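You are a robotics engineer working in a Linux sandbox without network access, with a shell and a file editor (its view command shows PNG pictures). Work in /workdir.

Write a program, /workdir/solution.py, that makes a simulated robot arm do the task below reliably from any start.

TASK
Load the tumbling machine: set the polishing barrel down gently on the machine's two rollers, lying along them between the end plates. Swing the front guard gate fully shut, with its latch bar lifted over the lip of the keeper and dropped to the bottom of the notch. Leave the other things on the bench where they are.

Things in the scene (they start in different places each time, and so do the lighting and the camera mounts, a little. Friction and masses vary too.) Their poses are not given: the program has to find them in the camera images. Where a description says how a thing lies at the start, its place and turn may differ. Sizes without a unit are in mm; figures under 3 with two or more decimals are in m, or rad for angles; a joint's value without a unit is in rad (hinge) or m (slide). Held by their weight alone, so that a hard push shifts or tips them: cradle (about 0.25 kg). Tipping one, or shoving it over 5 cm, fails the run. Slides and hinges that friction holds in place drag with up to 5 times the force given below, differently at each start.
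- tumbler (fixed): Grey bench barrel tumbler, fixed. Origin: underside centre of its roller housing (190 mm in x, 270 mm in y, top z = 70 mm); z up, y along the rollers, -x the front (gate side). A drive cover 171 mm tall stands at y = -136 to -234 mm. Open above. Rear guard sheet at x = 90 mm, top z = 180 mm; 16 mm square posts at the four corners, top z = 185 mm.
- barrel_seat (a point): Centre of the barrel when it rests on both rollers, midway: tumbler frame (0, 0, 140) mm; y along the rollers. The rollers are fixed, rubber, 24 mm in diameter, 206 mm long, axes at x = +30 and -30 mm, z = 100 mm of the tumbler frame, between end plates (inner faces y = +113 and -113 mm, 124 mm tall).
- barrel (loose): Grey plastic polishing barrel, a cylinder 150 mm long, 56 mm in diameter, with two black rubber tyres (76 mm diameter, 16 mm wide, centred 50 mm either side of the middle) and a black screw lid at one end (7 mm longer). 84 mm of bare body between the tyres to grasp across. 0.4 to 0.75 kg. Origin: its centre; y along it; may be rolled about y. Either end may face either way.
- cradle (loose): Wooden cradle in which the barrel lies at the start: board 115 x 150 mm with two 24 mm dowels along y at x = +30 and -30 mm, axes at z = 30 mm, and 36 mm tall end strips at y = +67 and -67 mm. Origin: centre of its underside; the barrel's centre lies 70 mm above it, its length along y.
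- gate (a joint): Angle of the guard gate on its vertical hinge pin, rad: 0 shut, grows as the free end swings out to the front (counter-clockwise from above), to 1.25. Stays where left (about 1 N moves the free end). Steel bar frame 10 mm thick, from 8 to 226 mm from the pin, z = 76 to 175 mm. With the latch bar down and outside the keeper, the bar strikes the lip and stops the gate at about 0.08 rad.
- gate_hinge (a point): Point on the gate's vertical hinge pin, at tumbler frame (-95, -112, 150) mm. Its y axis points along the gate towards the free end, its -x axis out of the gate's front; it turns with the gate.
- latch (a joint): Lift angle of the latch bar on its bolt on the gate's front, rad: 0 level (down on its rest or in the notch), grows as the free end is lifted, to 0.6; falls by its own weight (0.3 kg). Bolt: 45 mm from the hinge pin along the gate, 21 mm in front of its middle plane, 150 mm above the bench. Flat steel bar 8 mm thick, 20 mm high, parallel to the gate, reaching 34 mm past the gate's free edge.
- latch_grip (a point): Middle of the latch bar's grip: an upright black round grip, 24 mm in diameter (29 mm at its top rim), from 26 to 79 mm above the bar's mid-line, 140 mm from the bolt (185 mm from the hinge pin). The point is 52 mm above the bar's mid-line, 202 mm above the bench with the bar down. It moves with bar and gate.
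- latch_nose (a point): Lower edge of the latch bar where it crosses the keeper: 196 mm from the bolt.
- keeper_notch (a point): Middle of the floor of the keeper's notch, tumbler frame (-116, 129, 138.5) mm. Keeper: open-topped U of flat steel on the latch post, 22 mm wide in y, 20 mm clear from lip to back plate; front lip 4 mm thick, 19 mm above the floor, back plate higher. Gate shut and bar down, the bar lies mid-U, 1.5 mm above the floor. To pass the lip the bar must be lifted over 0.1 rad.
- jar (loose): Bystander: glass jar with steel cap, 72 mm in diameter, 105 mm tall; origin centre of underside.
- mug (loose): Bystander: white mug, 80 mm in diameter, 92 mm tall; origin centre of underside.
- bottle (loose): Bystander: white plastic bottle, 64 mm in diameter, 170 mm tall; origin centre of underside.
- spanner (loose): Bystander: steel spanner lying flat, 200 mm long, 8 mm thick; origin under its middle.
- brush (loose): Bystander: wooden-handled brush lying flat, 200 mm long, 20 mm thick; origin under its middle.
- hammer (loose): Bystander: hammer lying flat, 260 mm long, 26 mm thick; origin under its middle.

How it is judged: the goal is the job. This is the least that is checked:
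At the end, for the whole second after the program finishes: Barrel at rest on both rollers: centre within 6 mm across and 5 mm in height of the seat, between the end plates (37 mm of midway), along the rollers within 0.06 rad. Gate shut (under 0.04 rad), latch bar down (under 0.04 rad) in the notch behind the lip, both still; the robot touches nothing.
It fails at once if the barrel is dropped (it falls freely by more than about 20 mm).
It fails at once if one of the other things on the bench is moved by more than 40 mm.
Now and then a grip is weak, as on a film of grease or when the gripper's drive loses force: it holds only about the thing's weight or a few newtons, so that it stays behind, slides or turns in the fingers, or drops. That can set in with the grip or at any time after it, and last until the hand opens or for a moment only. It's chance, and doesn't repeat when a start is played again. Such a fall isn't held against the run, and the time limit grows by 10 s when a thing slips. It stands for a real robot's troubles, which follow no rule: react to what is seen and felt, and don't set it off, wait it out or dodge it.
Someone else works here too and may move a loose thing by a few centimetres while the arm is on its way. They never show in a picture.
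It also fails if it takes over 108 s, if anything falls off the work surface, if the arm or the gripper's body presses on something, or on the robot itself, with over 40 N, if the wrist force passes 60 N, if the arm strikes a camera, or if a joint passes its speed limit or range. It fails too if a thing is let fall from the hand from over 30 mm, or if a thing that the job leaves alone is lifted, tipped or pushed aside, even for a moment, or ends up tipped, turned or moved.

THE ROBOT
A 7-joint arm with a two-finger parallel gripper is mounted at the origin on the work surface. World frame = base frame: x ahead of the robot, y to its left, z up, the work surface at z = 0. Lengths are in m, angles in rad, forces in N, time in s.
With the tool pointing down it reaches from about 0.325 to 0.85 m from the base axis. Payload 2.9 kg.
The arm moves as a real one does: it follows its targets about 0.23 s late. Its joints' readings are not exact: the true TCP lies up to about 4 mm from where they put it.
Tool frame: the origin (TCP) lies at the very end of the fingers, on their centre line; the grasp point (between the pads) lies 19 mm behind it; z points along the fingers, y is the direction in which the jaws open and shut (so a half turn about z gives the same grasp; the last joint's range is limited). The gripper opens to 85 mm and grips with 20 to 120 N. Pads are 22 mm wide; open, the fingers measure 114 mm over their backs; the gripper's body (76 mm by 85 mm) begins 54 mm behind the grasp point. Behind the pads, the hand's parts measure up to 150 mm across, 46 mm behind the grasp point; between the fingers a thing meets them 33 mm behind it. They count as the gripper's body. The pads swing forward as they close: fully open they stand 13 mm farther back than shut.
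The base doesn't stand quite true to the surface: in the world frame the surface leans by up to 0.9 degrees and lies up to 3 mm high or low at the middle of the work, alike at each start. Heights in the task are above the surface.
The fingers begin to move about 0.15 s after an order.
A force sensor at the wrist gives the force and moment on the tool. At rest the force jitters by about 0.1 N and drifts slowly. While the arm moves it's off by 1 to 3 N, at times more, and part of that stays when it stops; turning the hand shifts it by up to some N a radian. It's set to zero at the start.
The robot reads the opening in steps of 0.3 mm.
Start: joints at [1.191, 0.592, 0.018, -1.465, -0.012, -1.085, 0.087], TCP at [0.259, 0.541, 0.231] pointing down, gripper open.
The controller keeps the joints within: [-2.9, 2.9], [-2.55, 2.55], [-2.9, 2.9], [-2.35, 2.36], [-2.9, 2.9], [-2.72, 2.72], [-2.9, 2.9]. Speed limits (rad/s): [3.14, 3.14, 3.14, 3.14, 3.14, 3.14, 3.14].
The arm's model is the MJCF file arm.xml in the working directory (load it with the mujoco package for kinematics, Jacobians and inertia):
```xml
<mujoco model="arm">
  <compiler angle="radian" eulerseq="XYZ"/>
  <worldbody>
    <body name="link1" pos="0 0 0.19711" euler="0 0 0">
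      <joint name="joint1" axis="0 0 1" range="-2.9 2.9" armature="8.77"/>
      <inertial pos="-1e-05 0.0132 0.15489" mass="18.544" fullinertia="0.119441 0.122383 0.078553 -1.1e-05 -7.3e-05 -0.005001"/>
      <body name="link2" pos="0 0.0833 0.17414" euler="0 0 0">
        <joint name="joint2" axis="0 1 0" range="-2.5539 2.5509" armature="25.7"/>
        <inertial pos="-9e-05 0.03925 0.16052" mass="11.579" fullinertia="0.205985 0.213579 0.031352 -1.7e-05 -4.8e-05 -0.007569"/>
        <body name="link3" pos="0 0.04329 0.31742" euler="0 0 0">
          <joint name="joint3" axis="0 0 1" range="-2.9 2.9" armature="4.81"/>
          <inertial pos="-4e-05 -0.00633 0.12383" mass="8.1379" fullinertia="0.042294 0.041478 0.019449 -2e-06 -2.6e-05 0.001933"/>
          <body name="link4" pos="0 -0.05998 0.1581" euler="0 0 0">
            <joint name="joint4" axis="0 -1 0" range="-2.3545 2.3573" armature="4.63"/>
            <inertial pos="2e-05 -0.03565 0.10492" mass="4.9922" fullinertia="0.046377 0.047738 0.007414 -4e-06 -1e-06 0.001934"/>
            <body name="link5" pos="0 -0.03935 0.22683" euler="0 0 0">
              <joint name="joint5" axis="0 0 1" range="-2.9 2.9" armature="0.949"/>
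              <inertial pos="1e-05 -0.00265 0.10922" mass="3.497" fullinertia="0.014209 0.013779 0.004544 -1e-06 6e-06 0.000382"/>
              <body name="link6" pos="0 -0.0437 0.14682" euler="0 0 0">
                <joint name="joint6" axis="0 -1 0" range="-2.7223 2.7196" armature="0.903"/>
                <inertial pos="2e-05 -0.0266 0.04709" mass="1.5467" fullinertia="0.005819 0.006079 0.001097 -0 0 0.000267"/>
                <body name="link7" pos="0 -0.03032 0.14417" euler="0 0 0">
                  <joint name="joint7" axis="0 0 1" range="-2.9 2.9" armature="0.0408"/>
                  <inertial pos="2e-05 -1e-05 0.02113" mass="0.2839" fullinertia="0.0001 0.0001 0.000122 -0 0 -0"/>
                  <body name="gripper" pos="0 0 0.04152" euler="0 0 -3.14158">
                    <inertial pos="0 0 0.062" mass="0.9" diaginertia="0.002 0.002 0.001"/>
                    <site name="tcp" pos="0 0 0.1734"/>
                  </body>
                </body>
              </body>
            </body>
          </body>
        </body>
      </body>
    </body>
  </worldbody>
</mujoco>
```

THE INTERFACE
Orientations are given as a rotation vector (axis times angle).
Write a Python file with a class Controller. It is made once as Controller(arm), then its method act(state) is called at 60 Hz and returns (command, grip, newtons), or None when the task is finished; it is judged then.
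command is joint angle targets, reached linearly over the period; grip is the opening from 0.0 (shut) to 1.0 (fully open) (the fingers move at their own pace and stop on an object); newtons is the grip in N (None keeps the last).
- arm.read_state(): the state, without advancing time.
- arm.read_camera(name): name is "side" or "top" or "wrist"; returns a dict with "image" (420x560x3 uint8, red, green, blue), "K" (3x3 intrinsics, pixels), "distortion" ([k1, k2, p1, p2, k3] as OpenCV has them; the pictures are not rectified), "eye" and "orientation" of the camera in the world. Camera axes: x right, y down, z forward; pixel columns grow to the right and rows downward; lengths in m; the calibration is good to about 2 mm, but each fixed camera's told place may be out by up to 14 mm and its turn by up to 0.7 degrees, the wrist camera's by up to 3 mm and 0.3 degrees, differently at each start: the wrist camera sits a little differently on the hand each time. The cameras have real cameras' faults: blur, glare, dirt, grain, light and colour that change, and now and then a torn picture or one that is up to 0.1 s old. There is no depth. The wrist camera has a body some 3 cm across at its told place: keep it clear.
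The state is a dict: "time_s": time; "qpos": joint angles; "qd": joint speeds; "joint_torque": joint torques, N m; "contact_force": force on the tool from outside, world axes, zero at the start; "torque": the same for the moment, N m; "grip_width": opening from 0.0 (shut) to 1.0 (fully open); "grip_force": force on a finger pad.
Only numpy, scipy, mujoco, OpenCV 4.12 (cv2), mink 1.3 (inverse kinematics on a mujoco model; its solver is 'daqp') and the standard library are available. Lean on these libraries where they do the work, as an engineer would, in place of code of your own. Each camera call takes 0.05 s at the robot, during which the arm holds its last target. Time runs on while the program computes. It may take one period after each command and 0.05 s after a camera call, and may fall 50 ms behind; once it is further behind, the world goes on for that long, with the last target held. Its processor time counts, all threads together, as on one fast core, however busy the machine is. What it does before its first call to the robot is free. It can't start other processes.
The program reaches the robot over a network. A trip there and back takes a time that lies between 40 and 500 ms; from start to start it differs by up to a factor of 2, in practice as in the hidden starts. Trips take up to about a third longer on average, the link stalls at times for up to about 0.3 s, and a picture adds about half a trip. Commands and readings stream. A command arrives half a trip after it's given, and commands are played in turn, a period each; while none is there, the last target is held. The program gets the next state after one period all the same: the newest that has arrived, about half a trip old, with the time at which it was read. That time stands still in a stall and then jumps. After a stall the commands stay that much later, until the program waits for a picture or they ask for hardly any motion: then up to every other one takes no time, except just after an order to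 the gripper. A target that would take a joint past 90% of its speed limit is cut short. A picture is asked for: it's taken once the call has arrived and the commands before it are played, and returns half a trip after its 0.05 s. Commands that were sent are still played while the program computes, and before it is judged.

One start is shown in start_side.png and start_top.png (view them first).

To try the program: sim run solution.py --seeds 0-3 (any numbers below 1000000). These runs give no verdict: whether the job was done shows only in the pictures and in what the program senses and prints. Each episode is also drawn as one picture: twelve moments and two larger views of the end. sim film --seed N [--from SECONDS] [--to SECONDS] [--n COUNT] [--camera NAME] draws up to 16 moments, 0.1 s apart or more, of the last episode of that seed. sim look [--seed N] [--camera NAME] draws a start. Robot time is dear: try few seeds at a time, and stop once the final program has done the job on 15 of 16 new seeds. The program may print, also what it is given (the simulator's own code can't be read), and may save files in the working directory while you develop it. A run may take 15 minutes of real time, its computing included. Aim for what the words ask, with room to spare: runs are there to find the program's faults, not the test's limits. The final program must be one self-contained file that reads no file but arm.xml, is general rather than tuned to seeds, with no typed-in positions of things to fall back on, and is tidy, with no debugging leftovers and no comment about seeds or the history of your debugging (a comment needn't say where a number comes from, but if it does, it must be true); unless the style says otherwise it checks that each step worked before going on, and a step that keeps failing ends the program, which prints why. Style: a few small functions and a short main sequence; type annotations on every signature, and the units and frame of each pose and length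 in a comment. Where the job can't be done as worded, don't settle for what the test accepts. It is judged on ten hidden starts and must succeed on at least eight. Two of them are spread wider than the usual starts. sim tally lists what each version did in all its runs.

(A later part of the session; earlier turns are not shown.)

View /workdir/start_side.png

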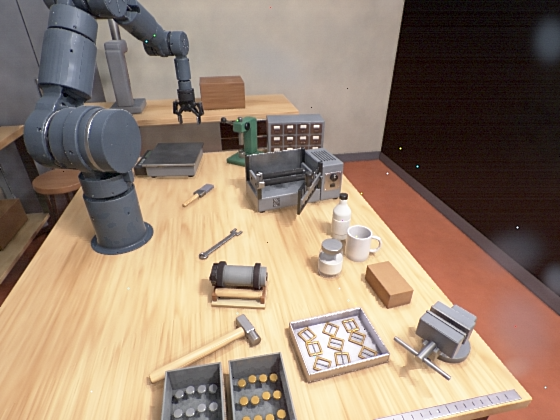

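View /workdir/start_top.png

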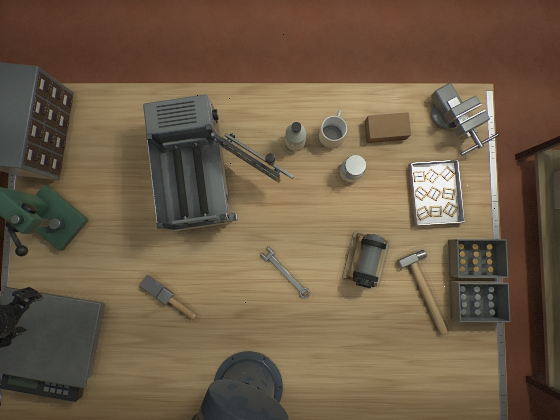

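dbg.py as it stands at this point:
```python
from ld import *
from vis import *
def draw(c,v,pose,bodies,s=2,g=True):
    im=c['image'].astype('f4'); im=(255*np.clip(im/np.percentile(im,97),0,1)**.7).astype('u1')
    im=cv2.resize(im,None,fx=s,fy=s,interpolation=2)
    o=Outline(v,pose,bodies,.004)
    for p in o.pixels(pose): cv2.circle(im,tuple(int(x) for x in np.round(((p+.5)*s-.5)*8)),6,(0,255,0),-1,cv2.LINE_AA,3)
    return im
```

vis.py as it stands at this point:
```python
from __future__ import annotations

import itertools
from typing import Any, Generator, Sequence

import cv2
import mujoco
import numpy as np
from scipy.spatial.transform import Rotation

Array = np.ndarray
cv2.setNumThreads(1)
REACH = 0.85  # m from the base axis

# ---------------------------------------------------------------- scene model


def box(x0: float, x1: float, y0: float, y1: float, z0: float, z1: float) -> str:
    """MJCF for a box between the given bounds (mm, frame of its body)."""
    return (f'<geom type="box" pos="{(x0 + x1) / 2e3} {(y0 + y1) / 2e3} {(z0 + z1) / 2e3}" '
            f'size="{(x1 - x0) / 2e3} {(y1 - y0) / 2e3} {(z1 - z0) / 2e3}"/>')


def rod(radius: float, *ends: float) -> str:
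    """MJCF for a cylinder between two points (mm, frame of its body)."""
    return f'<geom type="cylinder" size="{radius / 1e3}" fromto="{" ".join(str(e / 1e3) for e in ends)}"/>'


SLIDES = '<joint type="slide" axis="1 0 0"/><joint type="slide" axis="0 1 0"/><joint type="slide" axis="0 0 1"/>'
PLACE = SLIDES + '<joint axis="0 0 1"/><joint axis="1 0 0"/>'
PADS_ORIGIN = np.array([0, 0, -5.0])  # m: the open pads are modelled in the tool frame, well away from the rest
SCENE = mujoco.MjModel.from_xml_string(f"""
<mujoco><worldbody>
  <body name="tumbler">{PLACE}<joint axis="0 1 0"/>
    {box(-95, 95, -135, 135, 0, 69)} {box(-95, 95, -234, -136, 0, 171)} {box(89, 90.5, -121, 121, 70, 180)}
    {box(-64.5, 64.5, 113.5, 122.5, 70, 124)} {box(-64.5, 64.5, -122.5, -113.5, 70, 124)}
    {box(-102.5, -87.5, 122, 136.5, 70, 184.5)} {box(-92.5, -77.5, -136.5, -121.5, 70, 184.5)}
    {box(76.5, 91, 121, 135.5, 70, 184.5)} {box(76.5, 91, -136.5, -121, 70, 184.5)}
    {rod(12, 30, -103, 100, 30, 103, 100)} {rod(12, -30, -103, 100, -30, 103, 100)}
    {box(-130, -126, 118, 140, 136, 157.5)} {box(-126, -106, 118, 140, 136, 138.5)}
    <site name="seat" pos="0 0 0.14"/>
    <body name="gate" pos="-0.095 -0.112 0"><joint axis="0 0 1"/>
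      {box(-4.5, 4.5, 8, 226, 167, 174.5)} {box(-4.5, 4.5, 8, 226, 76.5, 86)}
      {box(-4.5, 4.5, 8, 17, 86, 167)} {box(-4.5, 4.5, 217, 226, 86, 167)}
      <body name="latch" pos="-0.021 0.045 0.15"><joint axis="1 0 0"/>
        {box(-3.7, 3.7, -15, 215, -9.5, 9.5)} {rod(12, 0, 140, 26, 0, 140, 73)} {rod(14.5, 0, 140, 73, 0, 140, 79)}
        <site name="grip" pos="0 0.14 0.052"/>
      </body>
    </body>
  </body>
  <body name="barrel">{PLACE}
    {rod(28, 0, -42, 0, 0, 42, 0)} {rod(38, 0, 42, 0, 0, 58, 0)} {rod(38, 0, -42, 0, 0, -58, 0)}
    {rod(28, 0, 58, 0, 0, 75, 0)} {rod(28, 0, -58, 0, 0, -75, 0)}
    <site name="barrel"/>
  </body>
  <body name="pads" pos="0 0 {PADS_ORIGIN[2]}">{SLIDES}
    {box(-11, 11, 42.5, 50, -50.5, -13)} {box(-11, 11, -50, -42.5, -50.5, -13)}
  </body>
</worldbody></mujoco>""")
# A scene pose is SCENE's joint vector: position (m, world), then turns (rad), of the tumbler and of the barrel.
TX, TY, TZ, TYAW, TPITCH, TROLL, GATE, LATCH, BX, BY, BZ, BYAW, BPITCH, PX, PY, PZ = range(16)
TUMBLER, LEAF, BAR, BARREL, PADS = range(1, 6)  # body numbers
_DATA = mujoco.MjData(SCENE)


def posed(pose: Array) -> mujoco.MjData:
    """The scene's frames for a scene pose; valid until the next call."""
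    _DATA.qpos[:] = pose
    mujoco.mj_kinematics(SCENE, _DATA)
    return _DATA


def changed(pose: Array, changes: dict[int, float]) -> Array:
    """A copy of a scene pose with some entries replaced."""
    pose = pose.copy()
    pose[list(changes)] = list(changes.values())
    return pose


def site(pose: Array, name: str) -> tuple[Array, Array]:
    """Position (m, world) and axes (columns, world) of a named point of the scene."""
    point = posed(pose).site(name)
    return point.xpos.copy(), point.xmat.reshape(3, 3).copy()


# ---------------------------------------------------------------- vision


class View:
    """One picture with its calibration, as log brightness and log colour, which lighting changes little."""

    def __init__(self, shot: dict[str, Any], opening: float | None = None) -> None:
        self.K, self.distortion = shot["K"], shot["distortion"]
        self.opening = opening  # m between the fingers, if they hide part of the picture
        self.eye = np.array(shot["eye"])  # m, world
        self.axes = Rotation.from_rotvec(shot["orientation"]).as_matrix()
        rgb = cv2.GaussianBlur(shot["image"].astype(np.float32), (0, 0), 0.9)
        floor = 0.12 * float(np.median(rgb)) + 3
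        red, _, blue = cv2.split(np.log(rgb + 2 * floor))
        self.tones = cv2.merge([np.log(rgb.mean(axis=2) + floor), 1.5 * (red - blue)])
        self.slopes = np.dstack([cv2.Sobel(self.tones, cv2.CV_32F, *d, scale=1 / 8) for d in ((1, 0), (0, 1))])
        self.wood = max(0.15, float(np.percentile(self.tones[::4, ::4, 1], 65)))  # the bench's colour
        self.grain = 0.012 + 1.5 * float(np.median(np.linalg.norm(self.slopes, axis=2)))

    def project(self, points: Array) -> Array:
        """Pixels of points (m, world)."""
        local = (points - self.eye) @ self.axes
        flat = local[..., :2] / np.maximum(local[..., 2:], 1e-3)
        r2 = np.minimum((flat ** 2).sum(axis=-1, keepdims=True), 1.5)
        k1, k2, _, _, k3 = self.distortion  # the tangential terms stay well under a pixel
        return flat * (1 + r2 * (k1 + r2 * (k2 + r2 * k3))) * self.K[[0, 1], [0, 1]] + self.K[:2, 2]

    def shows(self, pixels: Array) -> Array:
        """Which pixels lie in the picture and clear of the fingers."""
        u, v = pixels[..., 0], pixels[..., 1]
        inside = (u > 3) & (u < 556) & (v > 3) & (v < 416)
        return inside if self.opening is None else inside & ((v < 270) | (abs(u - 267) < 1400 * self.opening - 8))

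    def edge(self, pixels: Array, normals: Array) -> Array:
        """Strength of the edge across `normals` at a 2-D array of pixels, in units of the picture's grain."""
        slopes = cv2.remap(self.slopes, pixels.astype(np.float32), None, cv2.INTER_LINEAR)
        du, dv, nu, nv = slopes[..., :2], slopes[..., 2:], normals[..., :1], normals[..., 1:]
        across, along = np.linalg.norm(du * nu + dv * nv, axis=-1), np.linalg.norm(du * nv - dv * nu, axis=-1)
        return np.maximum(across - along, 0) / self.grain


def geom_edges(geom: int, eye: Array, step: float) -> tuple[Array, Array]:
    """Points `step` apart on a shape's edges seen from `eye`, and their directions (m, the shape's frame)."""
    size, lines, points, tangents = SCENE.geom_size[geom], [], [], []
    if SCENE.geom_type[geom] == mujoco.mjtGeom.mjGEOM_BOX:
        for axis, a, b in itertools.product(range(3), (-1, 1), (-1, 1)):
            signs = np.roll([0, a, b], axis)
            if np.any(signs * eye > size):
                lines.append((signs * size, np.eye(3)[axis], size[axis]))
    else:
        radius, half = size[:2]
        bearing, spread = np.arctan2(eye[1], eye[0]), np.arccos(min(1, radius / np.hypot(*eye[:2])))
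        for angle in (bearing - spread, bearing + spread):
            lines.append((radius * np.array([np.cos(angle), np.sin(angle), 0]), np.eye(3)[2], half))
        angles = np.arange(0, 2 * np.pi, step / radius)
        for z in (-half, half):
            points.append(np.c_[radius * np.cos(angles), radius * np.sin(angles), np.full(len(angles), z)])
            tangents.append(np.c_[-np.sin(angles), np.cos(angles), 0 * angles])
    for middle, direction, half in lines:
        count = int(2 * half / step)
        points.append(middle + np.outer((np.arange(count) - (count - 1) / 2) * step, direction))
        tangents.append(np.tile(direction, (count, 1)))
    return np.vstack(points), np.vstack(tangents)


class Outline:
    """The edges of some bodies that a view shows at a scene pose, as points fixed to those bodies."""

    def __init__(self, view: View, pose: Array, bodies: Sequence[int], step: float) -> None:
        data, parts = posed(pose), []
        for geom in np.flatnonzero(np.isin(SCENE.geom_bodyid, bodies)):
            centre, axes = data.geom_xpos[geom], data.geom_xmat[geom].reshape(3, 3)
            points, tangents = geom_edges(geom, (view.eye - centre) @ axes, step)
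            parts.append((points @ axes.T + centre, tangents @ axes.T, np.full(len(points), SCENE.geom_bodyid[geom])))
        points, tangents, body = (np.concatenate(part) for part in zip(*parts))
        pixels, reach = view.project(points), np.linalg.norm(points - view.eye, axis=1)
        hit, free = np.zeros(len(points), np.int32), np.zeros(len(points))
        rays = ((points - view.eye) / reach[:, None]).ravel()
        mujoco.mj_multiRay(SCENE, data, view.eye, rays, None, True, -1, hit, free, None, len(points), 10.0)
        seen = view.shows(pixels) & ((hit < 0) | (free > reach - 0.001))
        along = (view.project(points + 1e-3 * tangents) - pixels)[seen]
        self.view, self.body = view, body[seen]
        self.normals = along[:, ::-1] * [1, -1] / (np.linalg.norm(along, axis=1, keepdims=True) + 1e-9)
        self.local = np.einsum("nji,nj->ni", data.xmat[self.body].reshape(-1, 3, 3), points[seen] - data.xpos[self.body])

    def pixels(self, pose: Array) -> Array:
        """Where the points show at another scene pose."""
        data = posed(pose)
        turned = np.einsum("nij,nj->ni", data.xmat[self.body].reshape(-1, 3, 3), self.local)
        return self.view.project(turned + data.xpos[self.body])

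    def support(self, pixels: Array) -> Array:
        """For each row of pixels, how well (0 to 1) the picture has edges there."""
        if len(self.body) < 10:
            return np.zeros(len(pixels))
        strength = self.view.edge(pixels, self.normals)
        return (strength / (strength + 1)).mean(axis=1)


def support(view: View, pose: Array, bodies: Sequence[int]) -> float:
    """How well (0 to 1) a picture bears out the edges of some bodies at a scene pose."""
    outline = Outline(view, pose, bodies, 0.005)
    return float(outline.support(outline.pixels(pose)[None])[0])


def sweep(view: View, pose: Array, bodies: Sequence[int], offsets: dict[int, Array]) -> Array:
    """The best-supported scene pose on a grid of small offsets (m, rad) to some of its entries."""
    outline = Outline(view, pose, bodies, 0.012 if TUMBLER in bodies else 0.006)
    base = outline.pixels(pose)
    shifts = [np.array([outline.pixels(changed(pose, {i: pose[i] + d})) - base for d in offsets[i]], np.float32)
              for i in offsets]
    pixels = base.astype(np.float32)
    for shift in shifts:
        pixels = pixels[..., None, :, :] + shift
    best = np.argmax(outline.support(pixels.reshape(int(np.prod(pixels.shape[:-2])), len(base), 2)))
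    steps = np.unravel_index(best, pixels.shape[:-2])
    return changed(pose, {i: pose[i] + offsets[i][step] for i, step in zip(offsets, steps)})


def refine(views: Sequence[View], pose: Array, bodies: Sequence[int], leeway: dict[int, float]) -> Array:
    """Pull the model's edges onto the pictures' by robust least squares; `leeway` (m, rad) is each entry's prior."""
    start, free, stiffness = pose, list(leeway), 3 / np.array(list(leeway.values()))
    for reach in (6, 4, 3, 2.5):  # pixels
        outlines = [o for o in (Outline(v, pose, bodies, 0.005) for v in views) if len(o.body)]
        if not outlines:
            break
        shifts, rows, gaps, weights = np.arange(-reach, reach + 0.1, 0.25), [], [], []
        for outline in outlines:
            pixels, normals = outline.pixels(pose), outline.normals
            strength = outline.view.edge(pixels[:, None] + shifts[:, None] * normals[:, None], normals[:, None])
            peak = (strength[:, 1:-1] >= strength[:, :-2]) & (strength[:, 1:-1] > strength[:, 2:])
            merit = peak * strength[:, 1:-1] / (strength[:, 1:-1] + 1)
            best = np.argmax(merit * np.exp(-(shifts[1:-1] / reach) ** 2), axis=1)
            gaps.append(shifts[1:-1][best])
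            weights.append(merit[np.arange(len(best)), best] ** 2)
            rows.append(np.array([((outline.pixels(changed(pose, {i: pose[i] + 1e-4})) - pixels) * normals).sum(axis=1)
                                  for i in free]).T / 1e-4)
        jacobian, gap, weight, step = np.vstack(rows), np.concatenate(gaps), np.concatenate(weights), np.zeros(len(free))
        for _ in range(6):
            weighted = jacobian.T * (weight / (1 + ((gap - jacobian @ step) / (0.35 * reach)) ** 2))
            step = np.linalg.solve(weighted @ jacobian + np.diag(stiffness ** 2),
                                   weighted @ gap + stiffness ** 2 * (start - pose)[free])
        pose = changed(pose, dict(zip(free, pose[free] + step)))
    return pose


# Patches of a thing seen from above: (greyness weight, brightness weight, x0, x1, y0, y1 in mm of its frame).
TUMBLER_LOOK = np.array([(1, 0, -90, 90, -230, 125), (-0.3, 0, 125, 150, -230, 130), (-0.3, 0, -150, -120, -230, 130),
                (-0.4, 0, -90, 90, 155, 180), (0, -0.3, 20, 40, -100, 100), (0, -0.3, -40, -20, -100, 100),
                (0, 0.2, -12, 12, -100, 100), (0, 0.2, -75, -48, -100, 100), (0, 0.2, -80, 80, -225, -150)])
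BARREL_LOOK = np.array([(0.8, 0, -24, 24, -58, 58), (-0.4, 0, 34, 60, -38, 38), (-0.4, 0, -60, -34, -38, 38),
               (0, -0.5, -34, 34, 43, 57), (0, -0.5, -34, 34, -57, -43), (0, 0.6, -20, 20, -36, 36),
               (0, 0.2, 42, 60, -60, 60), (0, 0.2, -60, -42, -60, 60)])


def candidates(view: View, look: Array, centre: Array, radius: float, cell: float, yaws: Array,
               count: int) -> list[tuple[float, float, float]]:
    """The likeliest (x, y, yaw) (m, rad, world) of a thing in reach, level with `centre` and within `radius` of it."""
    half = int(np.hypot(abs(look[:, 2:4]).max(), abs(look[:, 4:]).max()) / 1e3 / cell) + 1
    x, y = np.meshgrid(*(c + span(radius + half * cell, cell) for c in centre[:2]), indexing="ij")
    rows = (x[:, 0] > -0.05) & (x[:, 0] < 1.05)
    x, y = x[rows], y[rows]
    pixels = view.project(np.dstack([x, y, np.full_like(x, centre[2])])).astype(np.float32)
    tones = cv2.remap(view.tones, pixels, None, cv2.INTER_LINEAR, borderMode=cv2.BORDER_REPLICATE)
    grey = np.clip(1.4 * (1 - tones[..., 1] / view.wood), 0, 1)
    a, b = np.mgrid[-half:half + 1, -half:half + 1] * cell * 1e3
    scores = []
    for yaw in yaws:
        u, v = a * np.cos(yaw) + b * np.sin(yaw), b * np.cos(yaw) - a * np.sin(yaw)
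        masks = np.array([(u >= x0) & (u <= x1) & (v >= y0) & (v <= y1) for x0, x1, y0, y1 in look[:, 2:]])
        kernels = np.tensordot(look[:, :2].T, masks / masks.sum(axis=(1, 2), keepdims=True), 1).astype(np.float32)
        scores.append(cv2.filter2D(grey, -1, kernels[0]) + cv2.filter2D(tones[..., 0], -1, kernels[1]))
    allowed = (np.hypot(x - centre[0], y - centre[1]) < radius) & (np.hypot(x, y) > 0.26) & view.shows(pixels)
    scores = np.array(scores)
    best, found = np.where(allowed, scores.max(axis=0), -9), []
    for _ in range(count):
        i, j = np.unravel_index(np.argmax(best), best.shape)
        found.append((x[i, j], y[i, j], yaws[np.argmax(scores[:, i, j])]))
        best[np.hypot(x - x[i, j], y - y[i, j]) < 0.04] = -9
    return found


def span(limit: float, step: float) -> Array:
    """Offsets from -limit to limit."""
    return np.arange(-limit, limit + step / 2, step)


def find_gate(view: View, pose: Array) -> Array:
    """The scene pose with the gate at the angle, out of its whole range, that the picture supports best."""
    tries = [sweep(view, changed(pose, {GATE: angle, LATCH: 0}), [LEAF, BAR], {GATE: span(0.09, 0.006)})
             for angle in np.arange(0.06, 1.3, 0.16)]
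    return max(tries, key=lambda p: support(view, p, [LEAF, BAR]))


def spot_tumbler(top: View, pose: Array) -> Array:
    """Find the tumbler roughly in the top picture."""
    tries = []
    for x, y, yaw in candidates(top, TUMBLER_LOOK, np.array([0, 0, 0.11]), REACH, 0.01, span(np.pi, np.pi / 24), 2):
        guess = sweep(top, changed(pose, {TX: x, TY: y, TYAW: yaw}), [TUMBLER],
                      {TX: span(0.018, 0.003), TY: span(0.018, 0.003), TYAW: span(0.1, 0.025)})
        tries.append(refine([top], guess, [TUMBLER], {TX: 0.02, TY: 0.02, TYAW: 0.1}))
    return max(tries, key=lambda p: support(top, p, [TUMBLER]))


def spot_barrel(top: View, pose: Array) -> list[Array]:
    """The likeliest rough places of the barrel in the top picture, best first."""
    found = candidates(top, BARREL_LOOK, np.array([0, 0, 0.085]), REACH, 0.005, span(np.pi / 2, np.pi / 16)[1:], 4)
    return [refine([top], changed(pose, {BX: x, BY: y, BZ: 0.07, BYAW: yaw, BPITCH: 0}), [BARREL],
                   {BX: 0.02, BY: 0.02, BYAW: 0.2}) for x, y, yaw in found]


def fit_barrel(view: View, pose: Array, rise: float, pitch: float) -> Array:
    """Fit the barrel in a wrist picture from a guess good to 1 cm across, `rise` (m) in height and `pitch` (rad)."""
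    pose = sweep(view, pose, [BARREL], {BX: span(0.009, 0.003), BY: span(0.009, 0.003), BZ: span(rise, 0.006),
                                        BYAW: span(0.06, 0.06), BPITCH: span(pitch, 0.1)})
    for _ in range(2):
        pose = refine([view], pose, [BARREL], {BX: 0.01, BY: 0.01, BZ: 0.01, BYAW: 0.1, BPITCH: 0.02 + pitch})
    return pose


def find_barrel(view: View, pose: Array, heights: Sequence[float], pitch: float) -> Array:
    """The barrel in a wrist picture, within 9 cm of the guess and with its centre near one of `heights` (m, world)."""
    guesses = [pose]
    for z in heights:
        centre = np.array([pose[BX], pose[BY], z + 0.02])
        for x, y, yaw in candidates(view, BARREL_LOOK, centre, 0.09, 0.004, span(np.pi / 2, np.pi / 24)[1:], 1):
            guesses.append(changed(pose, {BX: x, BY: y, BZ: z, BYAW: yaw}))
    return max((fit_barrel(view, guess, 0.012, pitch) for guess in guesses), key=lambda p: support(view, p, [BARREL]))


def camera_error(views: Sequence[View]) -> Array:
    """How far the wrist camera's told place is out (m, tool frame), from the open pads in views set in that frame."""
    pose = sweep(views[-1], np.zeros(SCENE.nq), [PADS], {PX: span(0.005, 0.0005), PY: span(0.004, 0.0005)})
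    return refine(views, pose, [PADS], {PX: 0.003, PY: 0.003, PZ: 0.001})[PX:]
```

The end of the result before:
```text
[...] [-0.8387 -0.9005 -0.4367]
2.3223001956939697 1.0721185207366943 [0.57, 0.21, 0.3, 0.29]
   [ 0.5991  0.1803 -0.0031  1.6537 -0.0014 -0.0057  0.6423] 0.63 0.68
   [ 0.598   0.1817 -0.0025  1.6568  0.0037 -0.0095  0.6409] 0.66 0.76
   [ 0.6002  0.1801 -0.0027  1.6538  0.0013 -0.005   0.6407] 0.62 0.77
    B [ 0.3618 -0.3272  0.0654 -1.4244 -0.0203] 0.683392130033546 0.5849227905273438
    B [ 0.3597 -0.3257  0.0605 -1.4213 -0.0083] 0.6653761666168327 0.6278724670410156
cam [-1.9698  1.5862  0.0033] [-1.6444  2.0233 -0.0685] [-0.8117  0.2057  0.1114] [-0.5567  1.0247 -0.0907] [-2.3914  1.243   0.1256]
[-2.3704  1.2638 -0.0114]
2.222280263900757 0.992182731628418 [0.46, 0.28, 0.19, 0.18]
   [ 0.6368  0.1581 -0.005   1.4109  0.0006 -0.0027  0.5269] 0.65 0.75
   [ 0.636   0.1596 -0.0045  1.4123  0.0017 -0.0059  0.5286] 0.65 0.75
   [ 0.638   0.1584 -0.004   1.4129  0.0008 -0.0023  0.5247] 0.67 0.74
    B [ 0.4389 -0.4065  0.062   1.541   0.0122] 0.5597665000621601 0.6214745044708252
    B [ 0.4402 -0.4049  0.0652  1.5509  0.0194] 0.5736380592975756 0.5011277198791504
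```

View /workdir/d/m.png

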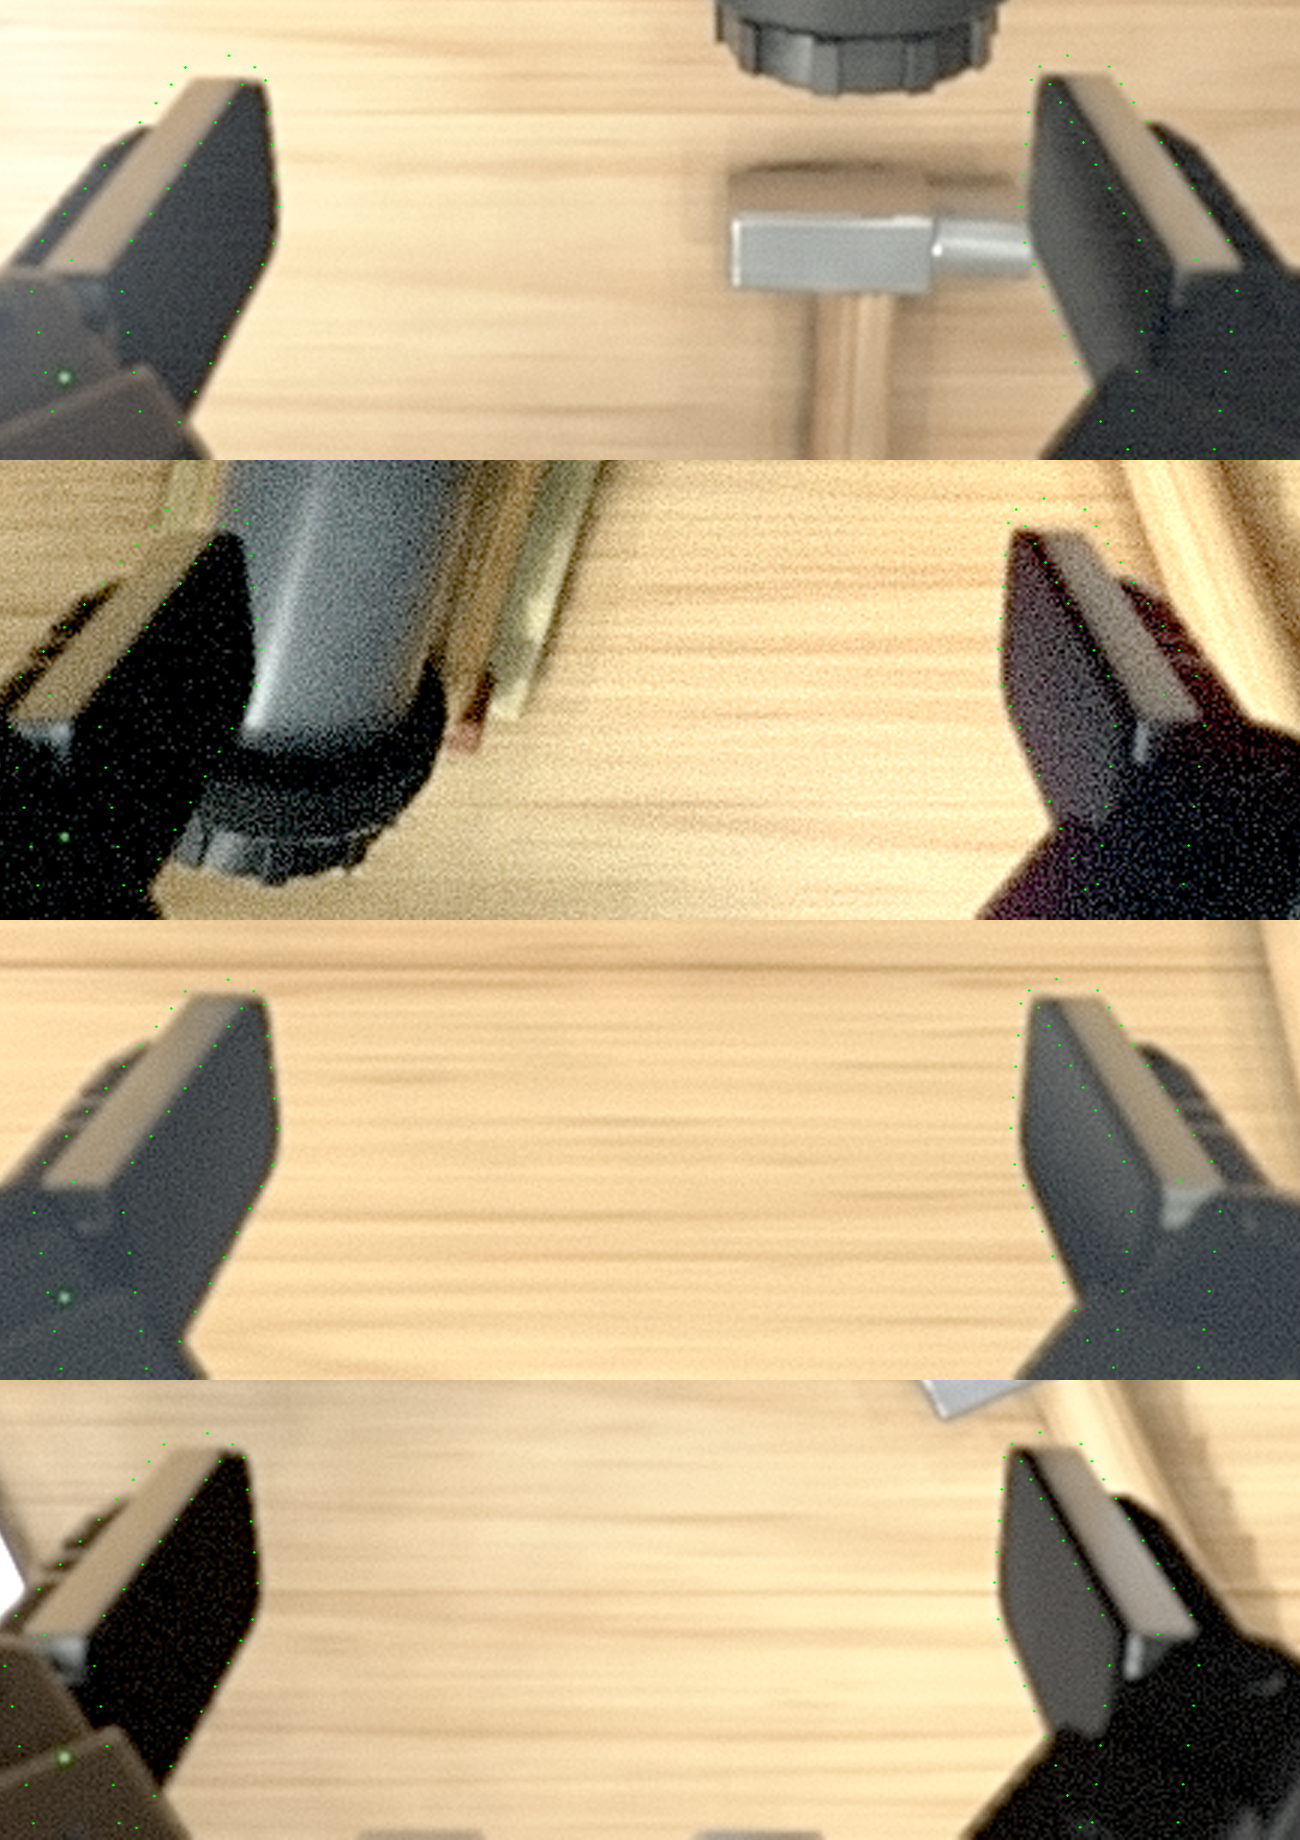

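```bash
cd /workdir; python - <<'E'
s=open('vis.py').read()
a=s.index('  <body name="pads"');b=s.index('</worldbody>');s=s[:a]+s[b:]
a=s.index('SLIDES = ');b=s.index('SCENE = ')
s=s[:a]+'''PLACE = """<joint type="slide" axis="1 0 0"/><joint type="slide" axis="0 1 0"/><joint type="slide" axis="0 0 1"/>
           <joint axis="0 0 1"/><joint axis="1 0 0"/>"""
'''+s[b:]
s=s.replace("BYAW, BPITCH, PX, PY, PZ = range(16)","BYAW, BPITCH = range(13)").replace("BAR, BARREL, PADS = range(1, 6)","BAR, BARREL = range(1, 5)")
s=s[:s.index('\n\ndef camera_error')]
open('vis.py','w').write(s)
E
cat > t7.py <<'E'
from dbg import *
import cProfile,pstats
PP=np.load('d/pp.npy');VP=[]
for d,p in zip(D,PP):
    for k in (5,6):
        v=View(d[0][k],.085);VP.append([v,find_barrel(v,p,[.07],0),d[0][k]]);print(round(v.grain,3),end=' ')
M=SCENE;G=np.flatnonzero(M.geom_bodyid==4);print(M.geom_size[G],M.geom_pos[G])
LW={BX:.01,BY:.01,BZ:.01,BYAW:.1,BPITCH:.02}
for r in (.027,.0275,.028):
 for R in (.0365,.037,.0375,.038):
  for w in (.007,.0075,.008):
    M.geom_size[G[[0,3,4]],0]=r;M.geom_size[G[1:3],0]=R;M.geom_size[G[1:3],1]=w;M.geom_size[G[0],1]=.05-w
    Q=[refine([v],p,[4],LW) for v,p,_ in VP]
    print(r,R,w,round(np.mean([support(x[0],q,[4]) for x,q in zip(VP,Q)]),3),np.median([q[BZ] for q in Q]).round(4))
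mont([draw(c,v,p,[4],4)[100:1600,300:1800][::2,::2] for v,p,c in [VP[i] for i in (1,2,3,5,11,13)]],3,'d/m.png')
v=View(D[0][0][0])
cProfile.run("p=spot_tumbler(v,np.zeros(13));spot_barrel(v,p)",'d/prof'); pstats.Stats('d/prof').sort_stats('tottime').print_stats(6)
E
OPENBLAS_NUM_THREADS=1 python t7.py
```

View /workdir/d/m.png

```text
0.037 0.035 0.061 0.064 0.036 0.036 0.041 0.039 0.038 0.035 0.042 0.042 0.042 0.041 [[0.028  0.042  0.    ]
 [0.038  0.008  0.    ]
 [0.038  0.008  0.    ]
 [0.028  0.0085 0.    ]
 [0.028  0.0085 0.    ]] [[ 0.      0.      0.    ]
 [ 0.      0.05    0.    ]
 [ 0.     -0.05    0.    ]
 [ 0.      0.0665  0.    ]
 [ 0.     -0.0665  0.    ]]
0.027 0.0365 0.007 0.621 0.0672
0.027 0.0365 0.0075 0.626 0.0672
0.027 0.0365 0.008 0.607 0.0682
0.027 0.037 0.007 0.621 0.0659
0.027 0.037 0.0075 0.622 0.0662
0.027 0.037 0.008 0.597 0.0677
0.027 0.0375 0.007 0.615 0.065
0.027 0.0375 0.0075 0.614 0.0659
0.027 0.0375 0.008 0.587 0.067
0.027 0.038 0.007 0.599 0.0645
0.027 0.038 0.0075 0.591 0.0654
0.027 0.038 0.008 0.573 0.0665
0.0275 0.0365 0.007 0.634 0.0671
0.0275 0.0365 0.0075 0.641 0.0668
0.0275 0.0365 0.008 0.62 0.0674
0.0275 0.037 0.007 0.632 0.0658
0.0275 0.037 0.0075 0.636 0.0661
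0.0275 0.037 0.008 0.614 0.067
0.0275 0.0375 0.007 0.624 0.0652
0.0275 0.0375 0.0075 0.625 0.0658
0.0275 0.0375 0.008 0.6 0.0663
0.0275 0.038 0.007 0.611 0.0647
0.0275 0.038 0.0075 0.608 0.0652
0.0275 0.038 0.008 0.583 0.0658
0.028 0.0365 0.007 0.639 0.0663
0.028 0.0365 0.0075 0.645 0.0665
0.028 0.0365 0.008 0.628 0.0666
0.028 0.037 0.007 0.636 0.0654
0.028 0.037 0.0075 0.644 0.0654
0.028 0.037 0.008 0.624 0.0661
0.028 0.0375 0.007 0.631 0.0643
0.028 0.0375 0.0075 0.633 0.065
0.028 0.0375 0.008 0.612 0.0653
0.028 0.038 0.007 0.62 0.0637
0.028 0.038 0.0075 0.619 0.0644
0.028 0.038 0.008 0.594 0.0648
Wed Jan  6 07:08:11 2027    d/prof

         113695 function calls (112111 primitive calls) in 2.607 seconds

   Ordered by: internal time
   List reduced from 174 to 6 due to restriction <6>

   ncalls  tottime  percall  cumtime  percall filename:lineno(function)
      130    1.969    0.015    1.969    0.015 {filter2D}
       28    0.129    0.005    0.274    0.010 /workdir/vis.py:115(edge)
     2129    0.099    0.000    0.099    0.000 {method 'reduce' of 'numpy.ufunc' objects}
      236    0.044    0.000    0.157    0.001 /workdir/vis.py:123(geom_edges)
        2    0.043    0.022    2.044    1.022 /workdir/vis.py:237(candidates)
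       30    0.037    0.001    0.037    0.001 {remap}
```

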